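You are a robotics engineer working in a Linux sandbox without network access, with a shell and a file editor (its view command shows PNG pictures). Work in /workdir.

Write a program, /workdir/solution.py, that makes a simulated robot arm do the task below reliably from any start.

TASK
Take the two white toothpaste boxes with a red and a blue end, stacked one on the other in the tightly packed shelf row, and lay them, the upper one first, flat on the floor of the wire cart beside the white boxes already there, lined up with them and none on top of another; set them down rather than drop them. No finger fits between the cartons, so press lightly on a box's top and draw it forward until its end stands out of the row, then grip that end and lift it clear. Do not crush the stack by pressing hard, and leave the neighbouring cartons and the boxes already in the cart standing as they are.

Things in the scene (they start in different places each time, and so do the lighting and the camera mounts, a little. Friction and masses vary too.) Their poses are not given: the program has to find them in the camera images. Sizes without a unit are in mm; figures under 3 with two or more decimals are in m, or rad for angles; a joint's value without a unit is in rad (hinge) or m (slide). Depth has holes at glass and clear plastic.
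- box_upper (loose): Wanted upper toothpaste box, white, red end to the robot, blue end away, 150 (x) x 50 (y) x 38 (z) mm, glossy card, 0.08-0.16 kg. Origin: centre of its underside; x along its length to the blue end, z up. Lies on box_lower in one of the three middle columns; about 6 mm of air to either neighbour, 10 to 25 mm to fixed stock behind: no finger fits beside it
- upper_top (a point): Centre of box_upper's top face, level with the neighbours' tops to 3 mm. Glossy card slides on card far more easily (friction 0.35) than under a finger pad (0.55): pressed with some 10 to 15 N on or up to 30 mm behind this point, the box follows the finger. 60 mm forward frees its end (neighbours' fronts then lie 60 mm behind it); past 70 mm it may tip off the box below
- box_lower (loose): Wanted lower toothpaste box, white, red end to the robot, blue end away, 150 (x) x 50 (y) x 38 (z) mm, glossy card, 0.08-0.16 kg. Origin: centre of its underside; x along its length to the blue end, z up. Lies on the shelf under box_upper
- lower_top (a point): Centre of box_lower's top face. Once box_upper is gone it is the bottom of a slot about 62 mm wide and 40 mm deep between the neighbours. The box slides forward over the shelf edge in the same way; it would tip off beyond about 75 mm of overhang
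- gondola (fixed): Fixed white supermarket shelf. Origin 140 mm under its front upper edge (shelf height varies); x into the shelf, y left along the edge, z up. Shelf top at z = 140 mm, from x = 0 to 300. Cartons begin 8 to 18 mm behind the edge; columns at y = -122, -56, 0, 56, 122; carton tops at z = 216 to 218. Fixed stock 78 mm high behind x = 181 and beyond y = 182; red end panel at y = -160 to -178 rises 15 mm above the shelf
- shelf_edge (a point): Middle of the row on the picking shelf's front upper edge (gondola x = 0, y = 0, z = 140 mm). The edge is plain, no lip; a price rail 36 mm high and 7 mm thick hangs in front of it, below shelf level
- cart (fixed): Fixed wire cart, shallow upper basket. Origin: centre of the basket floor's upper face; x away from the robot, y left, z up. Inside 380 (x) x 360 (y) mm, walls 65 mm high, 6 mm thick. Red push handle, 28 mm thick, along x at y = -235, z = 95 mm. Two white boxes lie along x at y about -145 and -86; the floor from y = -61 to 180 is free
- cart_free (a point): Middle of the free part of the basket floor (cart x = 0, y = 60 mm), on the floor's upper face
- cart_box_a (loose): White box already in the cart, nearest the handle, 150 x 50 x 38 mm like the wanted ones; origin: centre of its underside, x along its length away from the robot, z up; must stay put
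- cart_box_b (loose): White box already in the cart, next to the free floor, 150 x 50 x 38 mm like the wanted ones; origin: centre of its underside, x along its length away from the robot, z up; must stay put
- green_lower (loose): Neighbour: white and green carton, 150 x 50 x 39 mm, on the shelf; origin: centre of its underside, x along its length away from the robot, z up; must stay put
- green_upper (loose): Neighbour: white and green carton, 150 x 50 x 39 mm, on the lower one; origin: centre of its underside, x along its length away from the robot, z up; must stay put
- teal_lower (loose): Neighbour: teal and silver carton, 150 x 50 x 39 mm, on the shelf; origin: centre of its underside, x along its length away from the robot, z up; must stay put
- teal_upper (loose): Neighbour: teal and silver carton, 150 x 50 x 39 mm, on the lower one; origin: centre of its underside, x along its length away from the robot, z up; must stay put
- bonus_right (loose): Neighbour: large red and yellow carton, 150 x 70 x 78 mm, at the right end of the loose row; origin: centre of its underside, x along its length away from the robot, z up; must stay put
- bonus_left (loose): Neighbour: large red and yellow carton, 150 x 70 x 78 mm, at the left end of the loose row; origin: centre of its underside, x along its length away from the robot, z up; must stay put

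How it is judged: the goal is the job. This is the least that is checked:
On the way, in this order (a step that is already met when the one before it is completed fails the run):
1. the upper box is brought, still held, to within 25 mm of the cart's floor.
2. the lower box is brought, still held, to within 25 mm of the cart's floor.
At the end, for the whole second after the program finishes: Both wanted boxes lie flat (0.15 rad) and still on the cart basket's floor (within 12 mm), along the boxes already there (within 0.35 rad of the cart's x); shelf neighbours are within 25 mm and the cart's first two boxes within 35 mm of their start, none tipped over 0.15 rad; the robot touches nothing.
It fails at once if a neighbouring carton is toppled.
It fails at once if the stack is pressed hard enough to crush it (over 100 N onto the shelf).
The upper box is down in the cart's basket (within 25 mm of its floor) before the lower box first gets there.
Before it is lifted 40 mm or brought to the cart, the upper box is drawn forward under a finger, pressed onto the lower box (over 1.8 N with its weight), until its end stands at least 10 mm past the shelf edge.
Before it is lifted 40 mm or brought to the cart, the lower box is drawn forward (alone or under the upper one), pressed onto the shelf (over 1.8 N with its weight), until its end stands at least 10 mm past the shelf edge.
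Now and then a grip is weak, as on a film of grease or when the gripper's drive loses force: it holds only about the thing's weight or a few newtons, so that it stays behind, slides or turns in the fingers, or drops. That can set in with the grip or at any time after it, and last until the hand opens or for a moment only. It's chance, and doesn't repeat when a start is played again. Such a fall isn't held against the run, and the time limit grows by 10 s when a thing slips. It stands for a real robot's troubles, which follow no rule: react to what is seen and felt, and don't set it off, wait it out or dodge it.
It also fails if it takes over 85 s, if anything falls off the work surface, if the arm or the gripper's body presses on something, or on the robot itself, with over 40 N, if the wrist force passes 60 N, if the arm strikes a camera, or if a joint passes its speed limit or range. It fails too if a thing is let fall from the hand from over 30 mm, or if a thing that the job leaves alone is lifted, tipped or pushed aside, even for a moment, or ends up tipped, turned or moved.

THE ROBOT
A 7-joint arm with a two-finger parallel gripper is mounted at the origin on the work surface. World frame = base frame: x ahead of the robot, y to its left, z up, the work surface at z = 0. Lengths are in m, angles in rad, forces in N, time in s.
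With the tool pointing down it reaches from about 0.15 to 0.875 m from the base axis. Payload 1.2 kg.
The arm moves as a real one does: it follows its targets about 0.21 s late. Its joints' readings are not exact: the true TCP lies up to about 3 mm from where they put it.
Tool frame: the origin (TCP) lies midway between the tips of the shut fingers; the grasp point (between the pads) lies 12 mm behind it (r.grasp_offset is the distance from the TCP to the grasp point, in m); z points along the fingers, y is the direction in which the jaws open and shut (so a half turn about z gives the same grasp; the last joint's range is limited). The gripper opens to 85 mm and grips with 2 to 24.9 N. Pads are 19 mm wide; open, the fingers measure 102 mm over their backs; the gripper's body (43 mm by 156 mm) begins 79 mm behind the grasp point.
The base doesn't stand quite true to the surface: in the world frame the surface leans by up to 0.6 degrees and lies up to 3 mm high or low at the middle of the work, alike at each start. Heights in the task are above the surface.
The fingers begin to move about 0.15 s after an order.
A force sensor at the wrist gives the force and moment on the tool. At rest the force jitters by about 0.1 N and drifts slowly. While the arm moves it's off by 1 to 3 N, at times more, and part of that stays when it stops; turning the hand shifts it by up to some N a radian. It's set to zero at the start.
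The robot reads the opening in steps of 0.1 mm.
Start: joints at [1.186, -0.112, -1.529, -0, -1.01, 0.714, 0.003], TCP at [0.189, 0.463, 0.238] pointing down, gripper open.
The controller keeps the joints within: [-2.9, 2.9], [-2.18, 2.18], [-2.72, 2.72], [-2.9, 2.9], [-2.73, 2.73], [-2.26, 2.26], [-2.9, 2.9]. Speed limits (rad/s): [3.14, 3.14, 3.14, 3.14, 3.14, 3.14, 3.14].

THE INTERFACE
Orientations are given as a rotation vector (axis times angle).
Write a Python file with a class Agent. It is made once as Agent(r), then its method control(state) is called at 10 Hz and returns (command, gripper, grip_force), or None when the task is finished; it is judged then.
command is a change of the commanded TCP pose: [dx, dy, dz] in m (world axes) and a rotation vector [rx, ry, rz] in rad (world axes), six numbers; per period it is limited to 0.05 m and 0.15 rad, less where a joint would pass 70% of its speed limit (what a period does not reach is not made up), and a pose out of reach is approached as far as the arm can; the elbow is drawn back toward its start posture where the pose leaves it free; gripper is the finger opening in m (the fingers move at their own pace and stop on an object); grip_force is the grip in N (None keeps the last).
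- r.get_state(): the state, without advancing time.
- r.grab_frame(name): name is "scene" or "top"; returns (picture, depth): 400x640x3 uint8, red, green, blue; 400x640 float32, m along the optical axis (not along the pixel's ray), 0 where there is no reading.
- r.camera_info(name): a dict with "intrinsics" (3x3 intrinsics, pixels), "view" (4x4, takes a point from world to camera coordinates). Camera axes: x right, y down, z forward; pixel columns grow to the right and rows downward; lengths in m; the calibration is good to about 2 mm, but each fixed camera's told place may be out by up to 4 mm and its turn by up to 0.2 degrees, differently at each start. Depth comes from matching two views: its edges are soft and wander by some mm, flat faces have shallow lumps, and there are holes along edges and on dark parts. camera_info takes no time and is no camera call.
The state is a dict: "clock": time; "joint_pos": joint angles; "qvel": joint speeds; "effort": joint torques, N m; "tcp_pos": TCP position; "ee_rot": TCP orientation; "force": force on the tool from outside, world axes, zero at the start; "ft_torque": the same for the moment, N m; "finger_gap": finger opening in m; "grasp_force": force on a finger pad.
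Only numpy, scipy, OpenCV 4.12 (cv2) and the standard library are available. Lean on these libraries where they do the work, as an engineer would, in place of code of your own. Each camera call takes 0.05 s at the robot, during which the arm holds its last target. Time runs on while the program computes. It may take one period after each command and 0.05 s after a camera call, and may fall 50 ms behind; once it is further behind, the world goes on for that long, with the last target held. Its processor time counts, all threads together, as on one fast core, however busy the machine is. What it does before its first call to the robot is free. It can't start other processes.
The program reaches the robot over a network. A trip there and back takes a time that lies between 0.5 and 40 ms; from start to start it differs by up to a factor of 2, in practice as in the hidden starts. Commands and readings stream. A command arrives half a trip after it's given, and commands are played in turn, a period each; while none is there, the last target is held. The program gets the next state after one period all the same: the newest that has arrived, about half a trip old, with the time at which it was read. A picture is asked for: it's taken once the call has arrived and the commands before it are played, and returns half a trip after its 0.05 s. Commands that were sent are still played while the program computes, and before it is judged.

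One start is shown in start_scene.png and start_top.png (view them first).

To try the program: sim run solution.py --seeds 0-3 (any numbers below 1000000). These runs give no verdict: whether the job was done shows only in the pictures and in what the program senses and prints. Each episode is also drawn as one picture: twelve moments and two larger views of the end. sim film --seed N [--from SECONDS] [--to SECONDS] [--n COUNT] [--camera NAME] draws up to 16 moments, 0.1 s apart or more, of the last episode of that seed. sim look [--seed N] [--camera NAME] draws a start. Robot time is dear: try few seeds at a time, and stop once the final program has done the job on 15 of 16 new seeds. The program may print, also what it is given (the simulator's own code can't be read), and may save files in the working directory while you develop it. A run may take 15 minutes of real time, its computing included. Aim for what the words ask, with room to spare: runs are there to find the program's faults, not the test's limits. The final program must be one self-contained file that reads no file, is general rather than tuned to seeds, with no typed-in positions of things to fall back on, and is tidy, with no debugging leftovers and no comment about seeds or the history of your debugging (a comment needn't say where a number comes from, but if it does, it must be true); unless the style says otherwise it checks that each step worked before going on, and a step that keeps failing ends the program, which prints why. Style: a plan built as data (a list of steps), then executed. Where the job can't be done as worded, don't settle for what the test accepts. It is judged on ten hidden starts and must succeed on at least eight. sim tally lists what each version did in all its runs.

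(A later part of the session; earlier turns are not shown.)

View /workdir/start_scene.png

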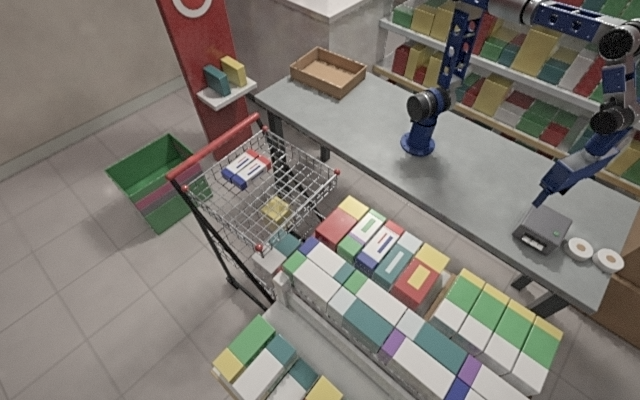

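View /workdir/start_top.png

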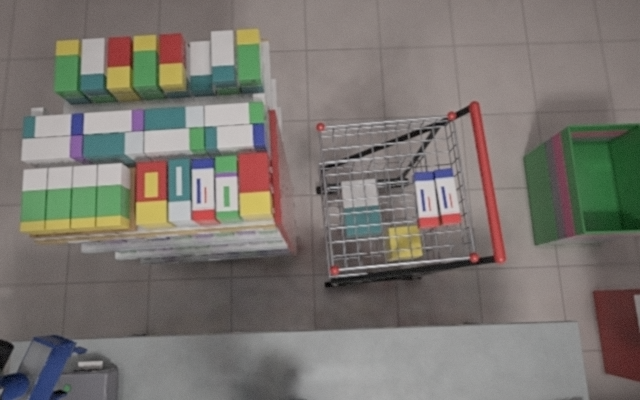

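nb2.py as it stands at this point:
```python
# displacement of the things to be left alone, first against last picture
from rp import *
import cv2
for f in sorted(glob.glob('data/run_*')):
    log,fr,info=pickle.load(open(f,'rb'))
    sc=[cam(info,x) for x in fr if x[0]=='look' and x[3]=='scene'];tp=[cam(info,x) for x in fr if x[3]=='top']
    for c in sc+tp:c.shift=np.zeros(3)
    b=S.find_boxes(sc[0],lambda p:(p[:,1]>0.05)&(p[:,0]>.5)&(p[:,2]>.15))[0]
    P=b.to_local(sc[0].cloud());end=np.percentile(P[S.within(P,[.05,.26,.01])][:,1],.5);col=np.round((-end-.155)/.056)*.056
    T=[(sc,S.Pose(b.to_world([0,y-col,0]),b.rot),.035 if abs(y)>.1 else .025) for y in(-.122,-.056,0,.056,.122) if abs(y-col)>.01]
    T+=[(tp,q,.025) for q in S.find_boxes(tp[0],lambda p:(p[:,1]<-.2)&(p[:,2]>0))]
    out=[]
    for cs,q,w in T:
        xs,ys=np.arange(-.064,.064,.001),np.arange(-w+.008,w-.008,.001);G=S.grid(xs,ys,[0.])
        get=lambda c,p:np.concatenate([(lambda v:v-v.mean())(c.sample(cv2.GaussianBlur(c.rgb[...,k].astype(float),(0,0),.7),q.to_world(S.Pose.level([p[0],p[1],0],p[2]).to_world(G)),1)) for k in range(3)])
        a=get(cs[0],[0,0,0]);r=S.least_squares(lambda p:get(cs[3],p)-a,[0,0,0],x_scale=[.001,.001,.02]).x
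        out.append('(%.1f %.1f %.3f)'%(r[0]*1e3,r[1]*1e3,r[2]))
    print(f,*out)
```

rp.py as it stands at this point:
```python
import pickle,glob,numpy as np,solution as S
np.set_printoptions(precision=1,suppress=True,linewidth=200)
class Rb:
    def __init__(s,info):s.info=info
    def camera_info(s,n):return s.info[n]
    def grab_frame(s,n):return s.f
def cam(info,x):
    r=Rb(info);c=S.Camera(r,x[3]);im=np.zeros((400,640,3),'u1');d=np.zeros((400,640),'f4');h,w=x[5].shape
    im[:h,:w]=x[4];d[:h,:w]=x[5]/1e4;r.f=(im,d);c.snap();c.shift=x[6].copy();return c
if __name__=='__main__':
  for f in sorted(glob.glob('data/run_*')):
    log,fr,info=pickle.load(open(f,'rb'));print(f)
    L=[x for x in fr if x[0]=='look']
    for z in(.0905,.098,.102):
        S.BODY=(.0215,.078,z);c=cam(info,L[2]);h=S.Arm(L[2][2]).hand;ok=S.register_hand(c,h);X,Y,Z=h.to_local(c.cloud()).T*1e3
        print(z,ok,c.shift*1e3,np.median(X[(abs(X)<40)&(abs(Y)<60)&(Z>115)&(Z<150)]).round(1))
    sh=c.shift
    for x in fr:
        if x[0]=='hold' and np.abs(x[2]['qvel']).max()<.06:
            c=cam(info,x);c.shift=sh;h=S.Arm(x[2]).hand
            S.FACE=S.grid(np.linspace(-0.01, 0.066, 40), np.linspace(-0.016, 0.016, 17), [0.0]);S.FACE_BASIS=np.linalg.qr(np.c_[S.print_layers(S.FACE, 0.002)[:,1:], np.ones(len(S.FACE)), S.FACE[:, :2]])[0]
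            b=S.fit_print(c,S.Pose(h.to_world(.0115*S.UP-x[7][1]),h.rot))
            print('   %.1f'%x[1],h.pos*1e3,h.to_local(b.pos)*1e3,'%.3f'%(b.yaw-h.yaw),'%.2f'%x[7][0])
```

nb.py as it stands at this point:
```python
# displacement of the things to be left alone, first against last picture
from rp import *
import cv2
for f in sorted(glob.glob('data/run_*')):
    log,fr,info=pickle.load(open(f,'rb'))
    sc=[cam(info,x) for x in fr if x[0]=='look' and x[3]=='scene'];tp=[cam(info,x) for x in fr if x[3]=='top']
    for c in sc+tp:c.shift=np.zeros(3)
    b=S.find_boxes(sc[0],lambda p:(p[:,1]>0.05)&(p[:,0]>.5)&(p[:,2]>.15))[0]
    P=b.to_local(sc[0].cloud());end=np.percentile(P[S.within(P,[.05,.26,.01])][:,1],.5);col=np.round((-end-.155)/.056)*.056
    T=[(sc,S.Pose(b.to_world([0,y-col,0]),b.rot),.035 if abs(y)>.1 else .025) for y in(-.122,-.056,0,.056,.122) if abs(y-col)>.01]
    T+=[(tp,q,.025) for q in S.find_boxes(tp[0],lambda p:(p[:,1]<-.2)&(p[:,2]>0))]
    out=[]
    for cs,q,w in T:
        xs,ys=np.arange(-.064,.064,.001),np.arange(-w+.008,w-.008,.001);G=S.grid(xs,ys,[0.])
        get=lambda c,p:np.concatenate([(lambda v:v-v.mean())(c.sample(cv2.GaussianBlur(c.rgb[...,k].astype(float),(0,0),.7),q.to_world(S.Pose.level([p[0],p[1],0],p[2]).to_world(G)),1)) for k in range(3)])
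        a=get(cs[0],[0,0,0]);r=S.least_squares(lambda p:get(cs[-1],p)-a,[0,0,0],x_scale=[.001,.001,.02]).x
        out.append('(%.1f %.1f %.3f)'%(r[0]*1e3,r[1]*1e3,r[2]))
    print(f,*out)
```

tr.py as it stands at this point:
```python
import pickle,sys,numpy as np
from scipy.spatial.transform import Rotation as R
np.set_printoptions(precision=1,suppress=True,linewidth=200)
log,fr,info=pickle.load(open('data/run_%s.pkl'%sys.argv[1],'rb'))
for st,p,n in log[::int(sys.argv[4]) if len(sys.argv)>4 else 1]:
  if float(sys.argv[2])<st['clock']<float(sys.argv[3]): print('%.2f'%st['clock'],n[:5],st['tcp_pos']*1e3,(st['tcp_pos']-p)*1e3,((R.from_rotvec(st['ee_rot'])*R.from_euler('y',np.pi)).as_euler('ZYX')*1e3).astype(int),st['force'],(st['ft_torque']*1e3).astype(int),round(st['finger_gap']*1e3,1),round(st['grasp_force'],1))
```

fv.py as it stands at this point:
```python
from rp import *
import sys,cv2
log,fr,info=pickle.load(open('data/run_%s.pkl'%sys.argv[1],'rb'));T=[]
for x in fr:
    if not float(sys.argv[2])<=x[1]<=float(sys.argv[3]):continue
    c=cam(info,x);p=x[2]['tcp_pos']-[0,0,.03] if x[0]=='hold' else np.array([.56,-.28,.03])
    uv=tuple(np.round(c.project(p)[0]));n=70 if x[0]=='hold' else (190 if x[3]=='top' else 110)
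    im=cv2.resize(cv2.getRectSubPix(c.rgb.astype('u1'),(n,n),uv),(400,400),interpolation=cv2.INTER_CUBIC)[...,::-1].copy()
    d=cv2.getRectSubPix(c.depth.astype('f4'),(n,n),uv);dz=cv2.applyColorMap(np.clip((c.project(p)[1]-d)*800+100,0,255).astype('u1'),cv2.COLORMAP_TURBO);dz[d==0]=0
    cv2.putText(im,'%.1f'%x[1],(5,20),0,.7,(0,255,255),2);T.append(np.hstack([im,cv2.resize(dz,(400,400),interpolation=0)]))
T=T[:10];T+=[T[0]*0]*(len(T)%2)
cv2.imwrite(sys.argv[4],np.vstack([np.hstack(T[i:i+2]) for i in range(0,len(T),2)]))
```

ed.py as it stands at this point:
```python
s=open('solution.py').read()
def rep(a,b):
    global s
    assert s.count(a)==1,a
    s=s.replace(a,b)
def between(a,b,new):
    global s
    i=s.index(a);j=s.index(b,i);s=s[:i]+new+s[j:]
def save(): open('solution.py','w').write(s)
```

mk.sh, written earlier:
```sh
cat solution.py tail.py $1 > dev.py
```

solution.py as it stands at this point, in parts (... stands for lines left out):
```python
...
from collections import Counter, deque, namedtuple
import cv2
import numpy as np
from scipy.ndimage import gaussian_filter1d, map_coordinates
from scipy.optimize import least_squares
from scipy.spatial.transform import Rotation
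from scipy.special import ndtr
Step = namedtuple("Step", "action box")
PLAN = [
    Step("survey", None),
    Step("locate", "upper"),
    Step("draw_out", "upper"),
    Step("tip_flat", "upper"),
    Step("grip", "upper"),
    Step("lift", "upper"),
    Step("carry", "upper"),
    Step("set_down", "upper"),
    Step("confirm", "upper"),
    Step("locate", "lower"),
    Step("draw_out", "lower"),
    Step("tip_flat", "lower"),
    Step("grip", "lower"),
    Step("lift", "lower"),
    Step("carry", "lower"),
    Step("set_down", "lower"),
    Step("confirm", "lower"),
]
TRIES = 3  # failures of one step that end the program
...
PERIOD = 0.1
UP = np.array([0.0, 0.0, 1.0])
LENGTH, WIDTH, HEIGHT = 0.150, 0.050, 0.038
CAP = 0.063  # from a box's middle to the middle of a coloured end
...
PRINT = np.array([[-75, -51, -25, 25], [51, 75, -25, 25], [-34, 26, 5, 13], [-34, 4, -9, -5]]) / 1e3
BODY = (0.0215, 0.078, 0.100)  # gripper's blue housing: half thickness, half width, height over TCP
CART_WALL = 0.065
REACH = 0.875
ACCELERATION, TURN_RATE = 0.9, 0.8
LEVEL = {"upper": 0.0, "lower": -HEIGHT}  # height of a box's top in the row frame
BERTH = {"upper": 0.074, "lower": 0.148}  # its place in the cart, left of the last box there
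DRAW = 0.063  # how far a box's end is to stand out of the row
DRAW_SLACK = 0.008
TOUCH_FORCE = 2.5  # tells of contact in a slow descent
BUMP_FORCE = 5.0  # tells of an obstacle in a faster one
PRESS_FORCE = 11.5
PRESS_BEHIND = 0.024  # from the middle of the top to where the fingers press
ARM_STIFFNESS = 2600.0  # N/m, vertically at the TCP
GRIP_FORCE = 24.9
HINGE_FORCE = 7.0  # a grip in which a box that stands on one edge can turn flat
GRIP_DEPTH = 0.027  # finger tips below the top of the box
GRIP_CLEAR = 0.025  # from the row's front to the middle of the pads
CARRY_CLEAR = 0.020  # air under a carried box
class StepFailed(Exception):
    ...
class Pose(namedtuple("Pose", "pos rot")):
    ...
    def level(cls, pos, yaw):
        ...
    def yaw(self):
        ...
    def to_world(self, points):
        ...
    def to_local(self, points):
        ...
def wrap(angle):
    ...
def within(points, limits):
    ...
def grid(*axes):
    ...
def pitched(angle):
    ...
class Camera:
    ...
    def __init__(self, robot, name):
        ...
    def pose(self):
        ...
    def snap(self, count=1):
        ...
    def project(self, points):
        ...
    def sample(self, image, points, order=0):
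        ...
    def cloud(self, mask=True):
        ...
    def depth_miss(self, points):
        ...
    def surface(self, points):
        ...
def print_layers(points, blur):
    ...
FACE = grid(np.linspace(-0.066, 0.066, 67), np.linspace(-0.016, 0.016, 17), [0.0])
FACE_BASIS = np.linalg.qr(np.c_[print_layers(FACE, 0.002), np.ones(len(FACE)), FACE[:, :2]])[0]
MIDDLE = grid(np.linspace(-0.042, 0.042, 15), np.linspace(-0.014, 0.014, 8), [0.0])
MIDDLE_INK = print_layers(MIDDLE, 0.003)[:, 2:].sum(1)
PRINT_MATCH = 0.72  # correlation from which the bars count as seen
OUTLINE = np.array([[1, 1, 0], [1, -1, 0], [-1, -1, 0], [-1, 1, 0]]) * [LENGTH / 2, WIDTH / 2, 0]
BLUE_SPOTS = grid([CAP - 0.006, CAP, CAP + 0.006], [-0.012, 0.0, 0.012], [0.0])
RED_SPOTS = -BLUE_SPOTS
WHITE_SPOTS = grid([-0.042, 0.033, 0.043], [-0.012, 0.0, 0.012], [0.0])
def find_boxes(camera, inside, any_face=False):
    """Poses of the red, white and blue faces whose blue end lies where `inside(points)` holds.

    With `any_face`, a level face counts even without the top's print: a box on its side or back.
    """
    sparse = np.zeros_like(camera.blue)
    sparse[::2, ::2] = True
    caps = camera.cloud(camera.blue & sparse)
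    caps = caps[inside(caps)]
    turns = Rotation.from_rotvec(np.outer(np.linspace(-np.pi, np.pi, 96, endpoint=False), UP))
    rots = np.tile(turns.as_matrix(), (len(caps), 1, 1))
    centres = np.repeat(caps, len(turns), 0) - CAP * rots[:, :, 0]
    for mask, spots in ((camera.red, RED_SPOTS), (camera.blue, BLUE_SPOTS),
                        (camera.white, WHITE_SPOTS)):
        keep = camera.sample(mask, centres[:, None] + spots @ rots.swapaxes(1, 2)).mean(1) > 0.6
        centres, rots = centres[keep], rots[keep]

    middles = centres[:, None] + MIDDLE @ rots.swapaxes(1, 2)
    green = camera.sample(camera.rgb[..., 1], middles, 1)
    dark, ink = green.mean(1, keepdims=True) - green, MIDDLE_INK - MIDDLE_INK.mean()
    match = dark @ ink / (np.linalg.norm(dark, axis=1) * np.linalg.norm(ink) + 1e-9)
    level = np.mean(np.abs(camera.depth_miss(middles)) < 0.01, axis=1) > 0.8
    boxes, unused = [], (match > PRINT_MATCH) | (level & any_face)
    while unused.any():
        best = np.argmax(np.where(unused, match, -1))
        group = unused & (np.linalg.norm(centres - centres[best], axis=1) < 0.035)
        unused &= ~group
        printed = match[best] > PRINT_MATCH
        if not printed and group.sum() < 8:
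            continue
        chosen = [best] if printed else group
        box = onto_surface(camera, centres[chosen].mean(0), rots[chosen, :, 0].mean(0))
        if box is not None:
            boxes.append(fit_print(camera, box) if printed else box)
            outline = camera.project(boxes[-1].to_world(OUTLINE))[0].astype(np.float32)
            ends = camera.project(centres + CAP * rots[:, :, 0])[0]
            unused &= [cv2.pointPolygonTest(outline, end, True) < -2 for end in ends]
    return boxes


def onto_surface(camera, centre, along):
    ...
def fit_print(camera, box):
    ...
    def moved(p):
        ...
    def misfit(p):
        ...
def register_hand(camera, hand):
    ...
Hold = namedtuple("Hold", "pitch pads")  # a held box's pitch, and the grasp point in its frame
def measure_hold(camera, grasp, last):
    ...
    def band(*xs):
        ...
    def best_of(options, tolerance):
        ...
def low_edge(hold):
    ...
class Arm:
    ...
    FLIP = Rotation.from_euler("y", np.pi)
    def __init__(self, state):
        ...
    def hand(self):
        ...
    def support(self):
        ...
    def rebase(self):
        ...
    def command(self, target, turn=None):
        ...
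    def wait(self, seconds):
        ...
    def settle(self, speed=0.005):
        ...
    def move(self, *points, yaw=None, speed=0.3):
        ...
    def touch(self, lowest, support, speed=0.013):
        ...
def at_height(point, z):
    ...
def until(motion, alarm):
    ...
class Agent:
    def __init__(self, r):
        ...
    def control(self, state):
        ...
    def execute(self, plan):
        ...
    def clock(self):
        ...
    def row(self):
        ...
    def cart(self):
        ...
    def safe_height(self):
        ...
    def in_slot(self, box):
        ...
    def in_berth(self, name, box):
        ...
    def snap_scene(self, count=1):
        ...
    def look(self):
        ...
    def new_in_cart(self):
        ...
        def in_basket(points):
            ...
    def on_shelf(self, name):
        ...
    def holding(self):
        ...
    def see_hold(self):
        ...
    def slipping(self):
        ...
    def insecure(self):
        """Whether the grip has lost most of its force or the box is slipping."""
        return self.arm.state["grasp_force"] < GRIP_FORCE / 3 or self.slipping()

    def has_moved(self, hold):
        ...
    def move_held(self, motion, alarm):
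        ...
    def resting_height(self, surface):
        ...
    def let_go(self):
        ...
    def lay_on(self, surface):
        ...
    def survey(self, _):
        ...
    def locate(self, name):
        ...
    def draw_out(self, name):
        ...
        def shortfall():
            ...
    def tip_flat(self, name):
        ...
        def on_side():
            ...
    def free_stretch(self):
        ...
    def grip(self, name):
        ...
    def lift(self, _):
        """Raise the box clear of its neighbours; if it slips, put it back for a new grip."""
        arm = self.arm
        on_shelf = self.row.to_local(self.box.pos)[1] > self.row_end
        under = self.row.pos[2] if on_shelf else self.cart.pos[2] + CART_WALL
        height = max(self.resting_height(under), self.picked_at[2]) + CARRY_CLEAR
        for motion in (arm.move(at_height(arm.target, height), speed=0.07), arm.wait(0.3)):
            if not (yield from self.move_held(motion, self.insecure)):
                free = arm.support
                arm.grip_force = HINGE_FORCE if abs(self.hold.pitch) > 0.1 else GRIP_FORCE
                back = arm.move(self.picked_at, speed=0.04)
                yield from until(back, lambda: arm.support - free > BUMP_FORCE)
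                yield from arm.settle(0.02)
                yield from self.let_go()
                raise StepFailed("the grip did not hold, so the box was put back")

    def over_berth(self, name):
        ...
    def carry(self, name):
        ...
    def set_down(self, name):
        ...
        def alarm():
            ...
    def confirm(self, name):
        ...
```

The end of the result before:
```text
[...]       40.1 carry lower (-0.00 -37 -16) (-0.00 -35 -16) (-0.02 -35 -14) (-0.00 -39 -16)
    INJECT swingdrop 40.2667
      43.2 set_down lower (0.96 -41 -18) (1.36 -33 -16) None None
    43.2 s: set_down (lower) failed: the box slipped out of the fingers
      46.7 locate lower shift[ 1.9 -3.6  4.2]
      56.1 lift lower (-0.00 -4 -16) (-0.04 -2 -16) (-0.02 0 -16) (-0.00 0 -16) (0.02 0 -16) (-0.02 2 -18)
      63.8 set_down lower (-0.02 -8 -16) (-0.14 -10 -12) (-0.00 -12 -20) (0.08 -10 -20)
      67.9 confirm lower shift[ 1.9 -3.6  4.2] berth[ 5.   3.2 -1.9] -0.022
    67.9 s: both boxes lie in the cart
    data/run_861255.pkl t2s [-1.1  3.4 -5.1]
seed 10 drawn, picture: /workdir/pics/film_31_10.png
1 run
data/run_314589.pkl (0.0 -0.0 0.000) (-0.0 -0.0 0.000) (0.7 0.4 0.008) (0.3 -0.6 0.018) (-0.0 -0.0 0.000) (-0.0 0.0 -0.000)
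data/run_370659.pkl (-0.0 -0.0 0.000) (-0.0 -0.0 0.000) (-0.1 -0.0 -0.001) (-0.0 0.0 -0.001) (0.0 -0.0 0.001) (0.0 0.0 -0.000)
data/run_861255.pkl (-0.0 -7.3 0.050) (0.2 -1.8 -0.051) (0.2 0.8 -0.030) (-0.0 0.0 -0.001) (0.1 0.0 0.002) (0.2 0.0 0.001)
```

```bash
cd /workdir; for k in 1 2 3 4; do sed "s/cs\[-1\]/cs[$k]/" nb.py > nb2.py; python3 nb2.py | grep -v 370659; done; python3 - <<'E'
from rp import *
import cv2
log,fr,info=pickle.load(open('data/run_861255.pkl','rb'))
T=[x[4][180:310,310:450,::-1] for x in fr if x[3]=='scene' and x[0]=='look'];U=[x[4][120:250,140:280,::-1] for x in fr if x[3]=='top']
cv2.imwrite('b.png',cv2.resize(np.vstack([np.hstack([L[i] for i in(0,1,-1)]) for L in(T,U)]),None,fx=4,fy=4,interpolation=cv2.INTER_CUBIC))
E
```

View /workdir/b.png

```text
data/run_314589.pkl (0.0 -0.0 0.001) (-0.0 -0.0 0.000) (0.8 0.3 0.004) (0.4 -0.3 0.011) (-0.0 0.0 -0.000) (0.0 -0.0 -0.000)
data/run_861255.pkl (-0.1 -7.1 0.054) (0.4 -1.4 -0.043) (0.3 0.7 -0.029) (0.0 0.0 -0.001) (0.1 0.0 0.002) (0.1 0.0 0.001)
data/run_314589.pkl (0.0 -0.0 0.000) (-0.0 -0.0 -0.000) (0.9 0.4 0.008) (0.4 -0.6 0.020) (0.0 0.0 -0.000) (0.0 0.0 0.000)
data/run_861255.pkl (0.0 -7.4 0.051) (0.3 -1.8 -0.052) (0.2 0.7 -0.030) (-0.0 0.0 -0.000) (0.1 0.1 0.002) (0.2 0.0 0.002)
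data/run_314589.pkl (0.0 -0.0 0.000) (-0.0 -0.0 0.000) (0.8 0.4 0.008) (0.3 -0.6 0.018) (0.0 -0.0 0.000) (0.0 0.0 -0.000)
data/run_861255.pkl (-0.0 -7.5 0.053) (0.2 -1.8 -0.052) (0.2 0.8 -0.030) (-0.0 0.0 -0.001) (0.1 0.1 0.002) (0.2 0.0 0.001)
data/run_314589.pkl (0.0 -0.0 0.000) (-0.0 -0.0 0.000) (0.7 0.4 0.008) (0.3 -0.6 0.018) (-0.0 -0.0 0.000) (-0.0 0.0 -0.000)
data/run_861255.pkl (-0.1 -7.3 0.050) (0.2 -1.7 -0.051) (0.2 0.7 -0.030) (-0.0 0.0 -0.001) (0.1 0.1 0.003) (0.1 0.0 0.001)
```

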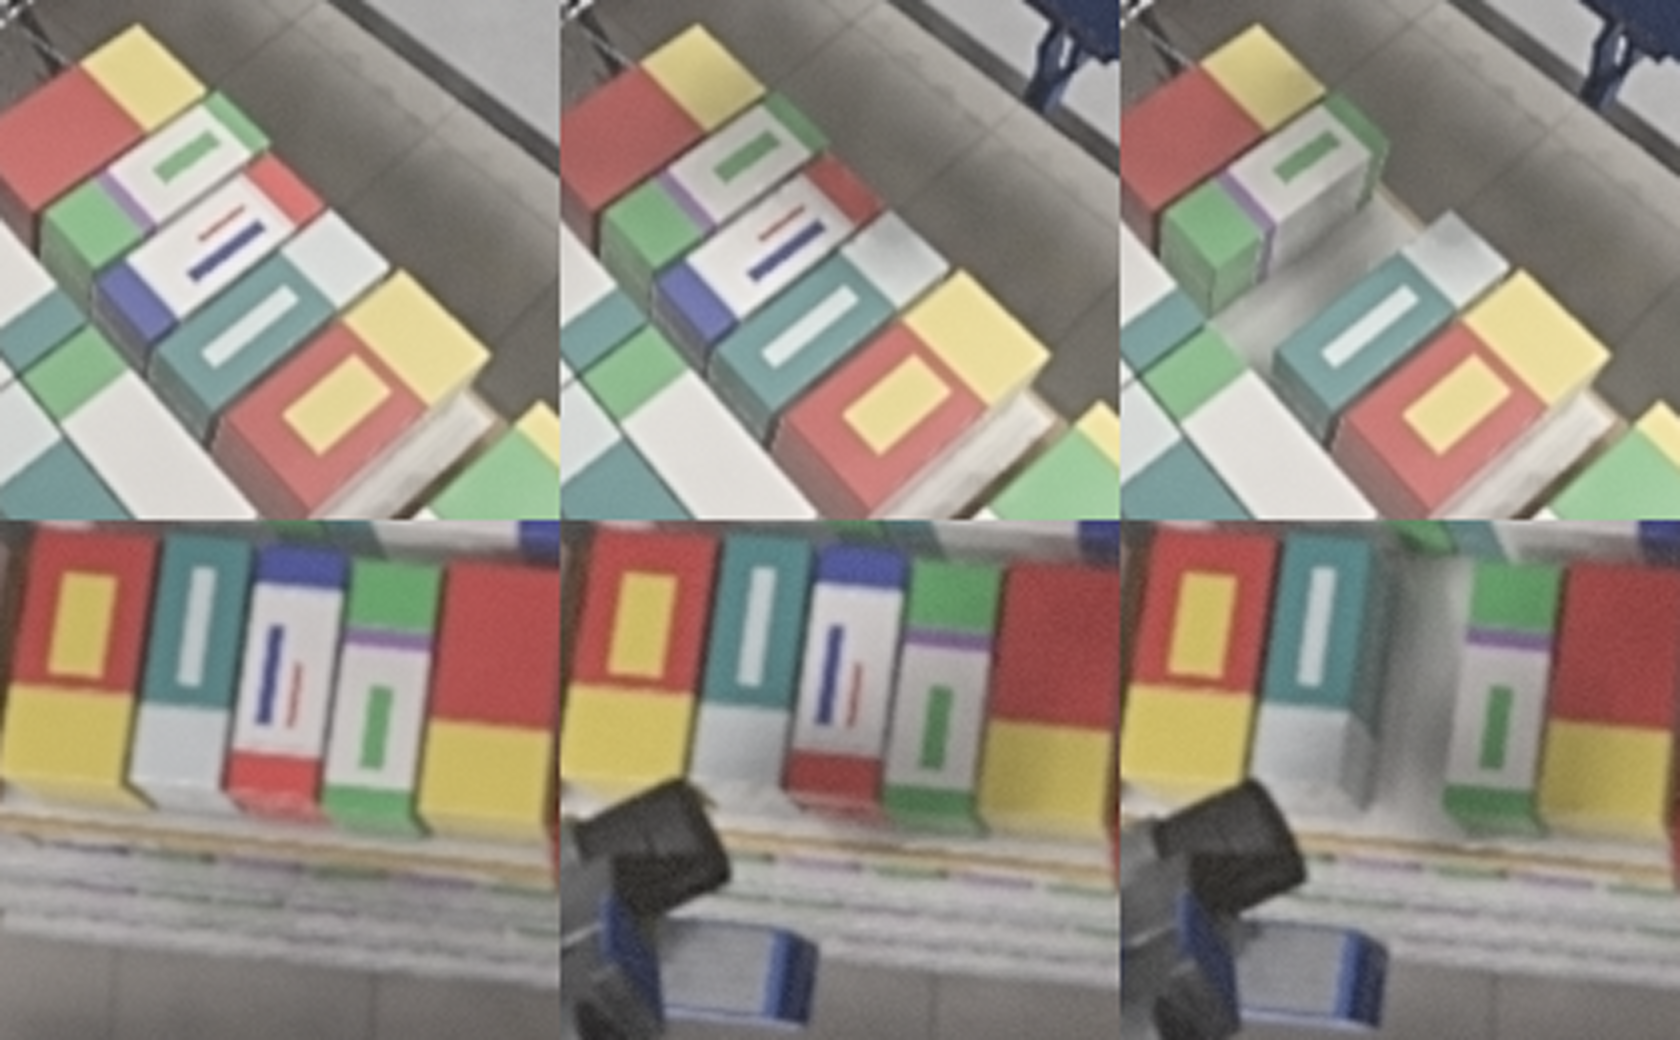

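```bash
cd /workdir; sed -i 's/a=get(cs\[0\]/a=get(cs[1]/' nb.py; python3 nb.py; rm data/run_*
cat inj.py > f.py; cat >> f.py <<'E'
FAULTS=[('set_down upper',lambda s:s.clock-s.t0>.2,'swingdrop')]
_C=Agent
class Agent(_C):
    done=False
    def grip(s,n):
        s.done=not FAULTS
        if s.done: print('in cart',s.cart.to_local(s.box.pos)*1e3,s.box.yaw,s.box.rot[2,2])
        yield from super().grip(n)
    def control(s,st):
        return super().control(dict(st,clock=200) if s.done else st)
E
sh mk.sh f.py; sim run dev.py --seeds 15-18 | uniq | cut -c1-170 | grep -v -e lift -e carry -e survey
```

```text
data/run_314589.pkl (-0.0 0.0 -0.000) (-0.0 -0.0 0.000) (-0.1 0.1 0.007) (-0.1 -0.0 -0.002) (-0.0 -0.0 0.000) (-0.0 0.0 0.000)
data/run_370659.pkl (-0.0 -0.0 -0.000) (0.0 -0.0 0.001) (-0.2 -0.0 -0.002) (0.0 -0.0 -0.000) (0.0 -0.0 0.000) (0.0 -0.0 -0.000)
data/run_861255.pkl (0.0 -1.8 -0.006) (-0.2 -0.2 -0.001) (-0.0 -0.1 0.004) (-0.0 -0.0 0.000) (-0.0 -0.0 0.000) (0.0 -0.0 -0.000)
seed 15: ran (47.48 s, 0.78 s of it while the program computed)
  peaks (forces smoothed over 0.04 s; joint_speed as a share of its limit): {'wrist_N': 14.66, 'joint_speed': 0.29}
  printed:
      3.3 locate upper shift[-0.9 -1.6 -0.1] t[-0.3 -0.3  1. ] 0.002 s[-0.1 -0.  -0.1] -0.001
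      12.0 locate upper shift[ 0.5 -1.3  1.5] t[-62.    0.8   0. ] -0.025 s[-62.    0.8  -0.3] -0.026
      20.2 locate upper shift[ 0.5 -1.2  1.5] t[-63.8   6.4   0.3] -0.051 s[-63.3   6.8   0.3] -0.050
    INJECT swingdrop 29.5167
      32.6 set_down upper (0.38 -34 -14) (1.04 -42 -14) (1.74 -48 -16) None None
    32.6 s: set_down (upper) failed: the box slipped out of the fingers
      36.0 locate upper shift[ 0.4 -1.1  1.5] s[-63.5   1.3 -37.4] -0.031
      45.9 locate upper shift[ 0.4 -1.3  1.5] s[-63.4   1.3 -37.3] -0.031
    in cart [-59.7 182.8  36.2] -1.3821034524269118 1.0
    data/run_629083.pkl t2s [-0.7 -2.5  0.2]
seed 16: ran (29.02 s, 0.57 s of it while the program computed)
  peaks (forces smoothed over 0.04 s; joint_speed as a share of its limit): {'wrist_N': 12.15, 'joint_speed': 0.31}
  printed:
      3.4 locate upper shift[-2.7 -4.5  0.8] t[ 0.2  0.2 -0.8] 0.001 s[0.1 0.1 0.3] -0.001
      11.7 locate upper shift[ 0.2 -3.9  4.2] t[-62.6   0.7   0.1] -0.018 s[-61.9   0.9   1.2] -0.014
    INJECT swingdrop 21.0417
      24.1 set_down upper (0.36 -37 -12) (1.06 -39 -14) (1.66 -61 -14) None None
    24.1 s: set_down (upper) failed: the box slipped out of the fingers
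      27.4 locate upper shift[ 0.2 -3.8  4.2] t[-62.    0.3 -37.6] -0.023 s[-62.1   0.3 -38. ] -0.023
    in cart [-48.2  64.   35.7] 0.21597731880795096 1.0
    data/run_1046473.pkl t2s [ 1.3  6.3 -1.6]
seed 17: ran (30.09 s, 0.83 s of it while the program computed)
  peaks (forces smoothed over 0.04 s; joint_speed as a share of its limit): {'wrist_N': 13.35, 'joint_speed': 0.3}
  printed:
      3.3 locate upper shift[-1.8 -1.4  1.5] t[-0. -0.  0.] 0.001 s[-0.1 -0.  -0.1] -0.000
      12.2 locate upper shift[-0.4 -1.2  3.1] t[-61.8   0.5   0.6] -0.012 s[-61.6   0.6   0.9] -0.012
    INJECT swingdrop 20.6
      23.4 set_down upper (1.08 -34 -18) (1.66 -40 -16) None None
    23.4 s: set_down (upper) failed: the box slipped out of the fingers
      27.0 locate upper shift[-0.3 -1.   3.1] t[-62.1   0.4 -36.9] 0.007 s[-62.4   0.4 -38.1] -0.004
    27.0 s: locate (upper) failed: the upper box is not seen lying on the shelf or in the cart
      27.8 locate upper shift[-0.6 -1.1  3.1] t[-62.1   0.4 -36.9] 0.006 s[-62.2   0.5 -37.6] -0.004
    27.8 s: locate (upper) failed: the upper box is not seen lying on the shelf or in the cart
      28.6 locate upper shift[-0.6 -1.   3.1] t[-62.1   0.4 -37.2] 0.008 s[-62.3   0.5 -37.9] -0.004
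    28.6 s: locate (upper) failed: the upper box is not seen lying on the shelf or in the cart
    Giving up after 3 tries: the upper box is not seen lying on the shelf or in the cart
    data/run_479411.pkl t2s [ 6.2 -5.  -3. ]
seed 18: ran (29.52 s, 0.58 s of it while the program computed)
  peaks (forces smoothed over 0.04 s; joint_speed as a share of its limit): {'wrist_N': 12.8, 'joint_speed': 0.27}
  printed:
      3.3 locate upper shift[-4.  -4.4 -0.1] t[-0.1 -0.   0.3] -0.006 s[-0.4 -0.2 -0.7] -0.007
      11.8 locate upper shift[-1.7 -4.2  2.1] t[-62.1   0.4   1.6] -0.027 s[-62.2   0.7  -1.1] -0.023
    INJECT swingdrop 21.0167
      24.0 set_down upper (0.24 -36 -12) (0.66 -38 -14) (1.20 -52 -8) None None
    24.0 s: set_down (upper) failed: the box slipped out of the fingers
      27.9 locate upper shift[-1.9 -4.1  2.1] t[-62.1   0.3 -37.3] -0.024 s[-62.7   0.2 -39.2] -0.024
    in cart [-117.   108.2   36.9] -0.4131405573430682 1.0000000000000002
    data/run_559851.pkl t2s [1.  0.9 0.2]
seed 15 drawn, picture: /workdir/pics/film_35_15.png
seed 16 drawn, picture: /workdir/pics/film_35_16.png
seed 17 drawn, picture: /workdir/pics/film_35_17.png
seed 18 drawn, picture: /workdir/pics/film_35_18.png
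4 run
```

```bash
cd /workdir; python3 nb.py; python3 tr.py 629083 15.3 19.3; python3 fv.py 479411 26.5 27.3 b.png; python3 - <<'E'
from rp import *
import cv2
log,fr,info=pickle.load(open('data/run_629083.pkl','rb'))
U=[x[4][120:280,130:290,::-1] for x in fr if x[3]=='top']
cv2.imwrite('b.png',np.vstack([cv2.imread('b.png'),cv2.resize(np.hstack(U[1:5]),(1600,400),interpolation=cv2.INTER_CUBIC)]))
E
```

View /workdir/b.png

```text
data/run_1046473.pkl (-0.0 0.1 0.001) (-0.0 -0.0 0.001) (0.0 -0.0 -0.001) (0.0 -0.0 0.000) (-0.0 -0.0 -0.001) (-0.0 0.0 0.001)
data/run_479411.pkl (-0.0 0.3 0.001) (0.0 0.0 0.001) (0.0 0.0 -0.000) (0.0 0.0 -0.000) (0.0 0.1 -0.002) (0.7 -0.3 0.037)
data/run_559851.pkl (0.1 -0.8 -0.002) (-0.0 -0.1 -0.000) (0.0 0.1 -0.003) (-0.1 0.0 0.001) (-0.0 0.0 0.000) (-0.0 -0.0 0.000)
data/run_629083.pkl (0.0 -0.0 0.000) (0.0 0.0 0.000) (0.1 1.4 -0.036) (0.0 -0.0 -0.000) (-0.0 -0.0 0.001) (-0.0 0.0 0.000)
15.38 grip  [521.8 247.8 173.5] [ 0.1 -0.1  0.1] [-114    0    0] [ 0.5 -0.9  0.1] [ 7 23 40] 63.0 0.0
15.48 grip  [521.8 247.8 173.4] [ 0.1 -0.1  0.1] [-114    0    0] [ 0.5 -1.3  0.2] [ 3 20 40] 56.7 0.0
15.58 grip  [521.8 247.4 173.4] [ 0.1 -0.4  0. ] [-120    0    0] [ 0.4 -1.8  0.4] [-42  52  34] 53.3 0.1
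15.68 grip  [521.8 247.4 173.4] [ 0.1 -0.4  0. ] [-119    0    0] [ 0.4 -1.6 -0.1] [-39  45  29] 50.2 2.2
15.78 grip  [521.8 247.4 173.4] [ 0.1 -0.4  0.1] [-118    0    0] [ 0.4 -1.2  0.3] [-82  40  15] 50.0 24.8
15.88 lift  [521.8 247.3 173.4] [ 0.1 -0.6 -2. ] [-118    0    0] [ 0.4 -1.6  1.1] [-122   49 -126] 49.8 25.1
15.98 lift  [521.9 247.5 173.4] [ 0.1 -0.3 -7.3] [-109    0    0] [ 0.4 -1.2  0.4] [-10  98  36] 50.0 10.1
16.18 lift  [521.9 247.5 173.4] [  0.1  -0.3 -15. ] [-110    0    0] [ 0.8 -1.1  0.1] [-26   7  51] 50.0 10.0
16.28 lift  [521.9 247.5 173.4] [  0.1  -0.3 -24.1] [-111    0    0] [ 0.7 -1.1 -0.9] [-23   1  44] 50.0 10.0
16.38 lift  [520.4 247.1 176.1] [ -1.3  -0.7 -31.1] [-112    4   -2] [ 0.9 -0.7 -1.2] [11 16 49] 50.0 10.0
16.58 lift  [520.9 247.3 189.9] [ -0.9  -0.6 -26.5] [-116    4   -2] [ 0.6 -1.  -0.7] [ 5 35 28] 49.8 10.0
16.68 lift  [521.2 247.4 195.9] [ -0.5  -0.4 -28.2] [-114    3   -2] [ 0.1 -1.1 -0.2] [12 17 35] 49.7 10.0
16.78 lift  [521.9 247.8 204.5] [  0.2  -0.1 -19.6] [-121    0    0] [ 0.1 -0.5 -0.4] [29 16  4] 33.4 0.0
16.88 lift  [522.8 248.7 213. ] [  1.    0.9 -11. ] [-114   -3    2] [ 0.8 -1.3  0. ] [35 19 35] 8.3 0.0
16.98 lift  [521.9 248.  219.7] [ 0.1  0.2 -4.4] [-114    0    0] [ 1.  -1.4  1.5] [15 21 35] 1.1 0.0
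17.08 lift  [521.9 247.7 222.5] [ 0.1 -0.2 -1.6] [-115    0    0] [ 0.8 -1.1  0.3] [ 8 12 33] 0.4 0.0
17.18 lift  [521.5 247.8 223.3] [-0.2 -0.  -0.7] [-114    0    0] [ 0.6 -0.7 -0.2] [22 24 33] 0.4 0.0
17.28 lift  [521.6 247.5 223.6] [-0.1 -0.3 -0.4] [-114    0    0] [ 0.5 -1.1 -0.2] [-7  9 33] 0.4 0.0
17.38 lift  [521.6 247.7 223.8] [-0.2 -0.1 -0.2] [-114    0    0] [ 0.5 -1.2 -0.1] [14 25 36] 0.7 0.0
17.48 lift  [521.6 247.7 223.9] [-0.1 -0.1 -0.2] [-114    0    0] [ 0.3 -1.2 -0.2] [21 31 38] 9.5 0.0
17.58 lift  [521.7 247.6 224. ] [-0.  -0.2 -3.6] [-114    0    0] [ 0.8 -1.3  0. ] [11 14 33] 22.0 0.0
17.68 lift  [521.7 247.6 224. ] [ -0.   -0.2 -12.2] [-114    0    0] [ 0.6 -1.2 -0. ] [11 18 41] 34.8 0.0
17.78 lift  [521.6 247.6 224.7] [ -0.1  -0.2 -22.9] [-114    0    0] [ 0.6 -1.3 -0.1] [13 23 29] 47.8 0.0
17.88 lift  [521.5 247.6 227.7] [ -0.2  -0.3 -31.2] [-114    1    0] [-0.2 -0.8  0. ] [ 7 24 39] 59.2 0.0
17.98 lift  [521.6 247.6 234.5] [ -0.1  -0.2 -33.1] [-114    1    0] [ 0.  -0.6  1.4] [ 9 20 35] 61.6 0.0
18.08 lift  [521.9 247.8 244.2] [  0.2  -0.1 -26.9] [-114    0    0] [-0.9 -1.1  0.5] [ 4 28 30] 61.9 0.0
18.18 locat [522.1 247.8 254.5] [  4.1  -1.6 -16.5] [-114    0    0] [ 0.6 -2.  -1.1] [12 33 30] 62.0 0.0
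18.28 locat [522.2 247.9 263. ] [14.2 -6.  -8.1] [-114   -1    1] [ 0.2 -0.4 -0.3] [ 6 27 39] 62.0 0.0
18.38 locat [521.4 248.  267.8] [ 28.2 -12.5  -3.2] [-114   -1    0] [ 1.  -1.5  0.2] [ 8 16 41] 61.8 0.0
18.48 locat [518.3 249.7 270.7] [ 43.  -18.8  -0.3] [-114   -2    1] [ 1.3 -1.3  0. ] [-2 21 32] 52.9 0.0
18.58 locat [512.  254.3 273.4] [ 56.2 -22.9   2.4] [-113   -8    5] [-0.  -1.3 -0.8] [ 14 -26  34] 40.5 0.0
18.68 locat [497.9 259.5 273. ] [ 61.6 -26.4   2. ] [-110   -3    2] [ 2.3 -1.1  1.7] [ 2 21 31] 27.6 0.0
18.78 locat [481.6 266.8 272.4] [ 54.5 -23.2  10.9] [-107   -2    1] [-0.2 -1.   0.2] [14 13 39] 14.6 0.0
18.88 locat [463.1 274.9 272.1] [ 35.9 -15.1  26.7] [-104   -1    0] [-2.4  1.1 -1.4] [10 27 31] 2.9 0.0
18.98 locat [444.7 283.2 270.3] [17.6 -6.8 35.9] [-97   0   0] [-0.5 -3.6  0.9] [-1 59 29] 0.4 0.0
19.08 locat [433.4 289.5 262.9] [ 6.3 -0.5 32.6] [-87   0   1] [ 0.6 -0.9  0.1] [ 9 41 30] 0.4 0.0
19.18 locat [428.4 290.3 250.8] [ 1.3  0.3 20.5] [-86   1   0] [ 0.3 -2.2  1.4] [15 42 30] 0.4 0.0
19.28 locat [427.  290.1 240.1] [-0.1  0.1  9.7] [-87   2  -1] [ 0.1 -1.1 -0.2] [ 9 29 20] 0.4 0.0
```

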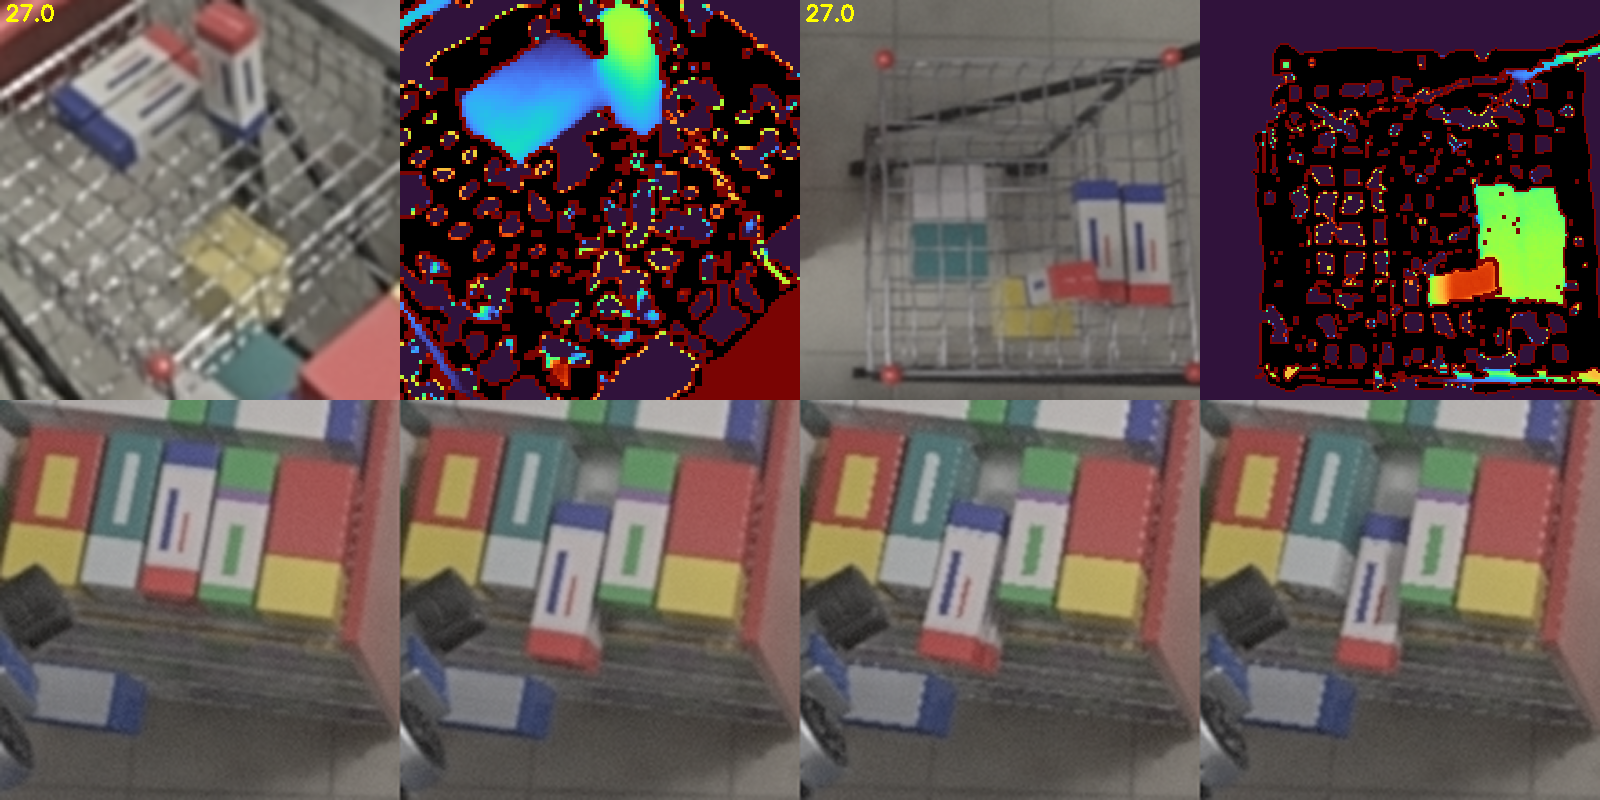

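```bash
cd /workdir; python3 - <<'E'
from ed import *
rep('''has lost most of its force or the box is slipping."""
        return self.arm.state["grasp_force"] < GRIP_FORCE / 3''','''has lost force or the box is slipping."""
        return self.arm.state["grasp_force"] < 0.75 * GRIP_FORCE''')
rep('''        for motion in (arm.move(at_height(arm.target, height), speed=0.07), arm.wait(0.3)):
''','''        # The first stage is too short for the pads to snap off a box that stays behind.
        for motion in (arm.move(self.picked_at + 0.018 * UP, speed=0.05), arm.wait(0.6),
                       arm.move(at_height(self.picked_at, height), speed=0.07), arm.wait(0.3)):
''')
save()
E
sed 's/^    level = np.mean/    print(len(match),np.sort(match)[-3:]*100)\n&/' solution.py > sdbg.py; python3 - <<'E'
from rp import *
import sdbg
for f in sorted(glob.glob('data/run_*')):
    log,fr,info=pickle.load(open(f,'rb'))
    for x in [x for x in fr if x[0]=='look'][4:10]:
        print(f,x[3],x[1],end=' ');sdbg.find_boxes(cam(info,x),lambda p:(p[:,1]>0.05)&(p[:,2]>.1)&(p[:,2]<.25)&(p[:,0]>.5))
E
```

```text
data/run_1046473.pkl scene 11.6917 453 [86.2 91.9 94.1]
data/run_1046473.pkl top 11.6917 590 [91.  92.9 96.3]
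data/run_1046473.pkl scene 27.3833 306 [72.8 74.  79.7]
data/run_1046473.pkl top 27.3833 467 [70.6 74.2 76.1]
data/run_479411.pkl scene 12.2167 297 [84.7 85.9 92. ]
data/run_479411.pkl top 12.2167 452 [86.1 90.1 91.1]
data/run_479411.pkl scene 27.0 192 [80.7 81.7 83.2]
data/run_479411.pkl top 27.0 348 [75.4 76.3 78.9]
data/run_479411.pkl scene 27.8167 192 [80.2 81.8 82.9]
data/run_479411.pkl top 27.8167 353 [76.  76.3 79. ]
data/run_559851.pkl scene 11.8417 536 [84.9 89.8 93.9]
data/run_559851.pkl top 11.8417 624 [91.5 95.7 97.2]
data/run_559851.pkl scene 27.9 465 [69.2 70.4 75.7]
data/run_559851.pkl top 27.9 559 [78.  80.5 83.3]
data/run_629083.pkl scene 11.9917 477 [87.5 89.6 93.1]
data/run_629083.pkl top 11.9917 647 [92.  95.7 98.1]
data/run_629083.pkl scene 20.1583 511 [86.  88.2 90.8]
data/run_629083.pkl top 20.1583 666 [88.  90.6 92.9]
data/run_629083.pkl scene 35.9583 410 [71.9 77.9 80.3]
data/run_629083.pkl top 35.9583 503 [65.2 68.6 70.6]
```

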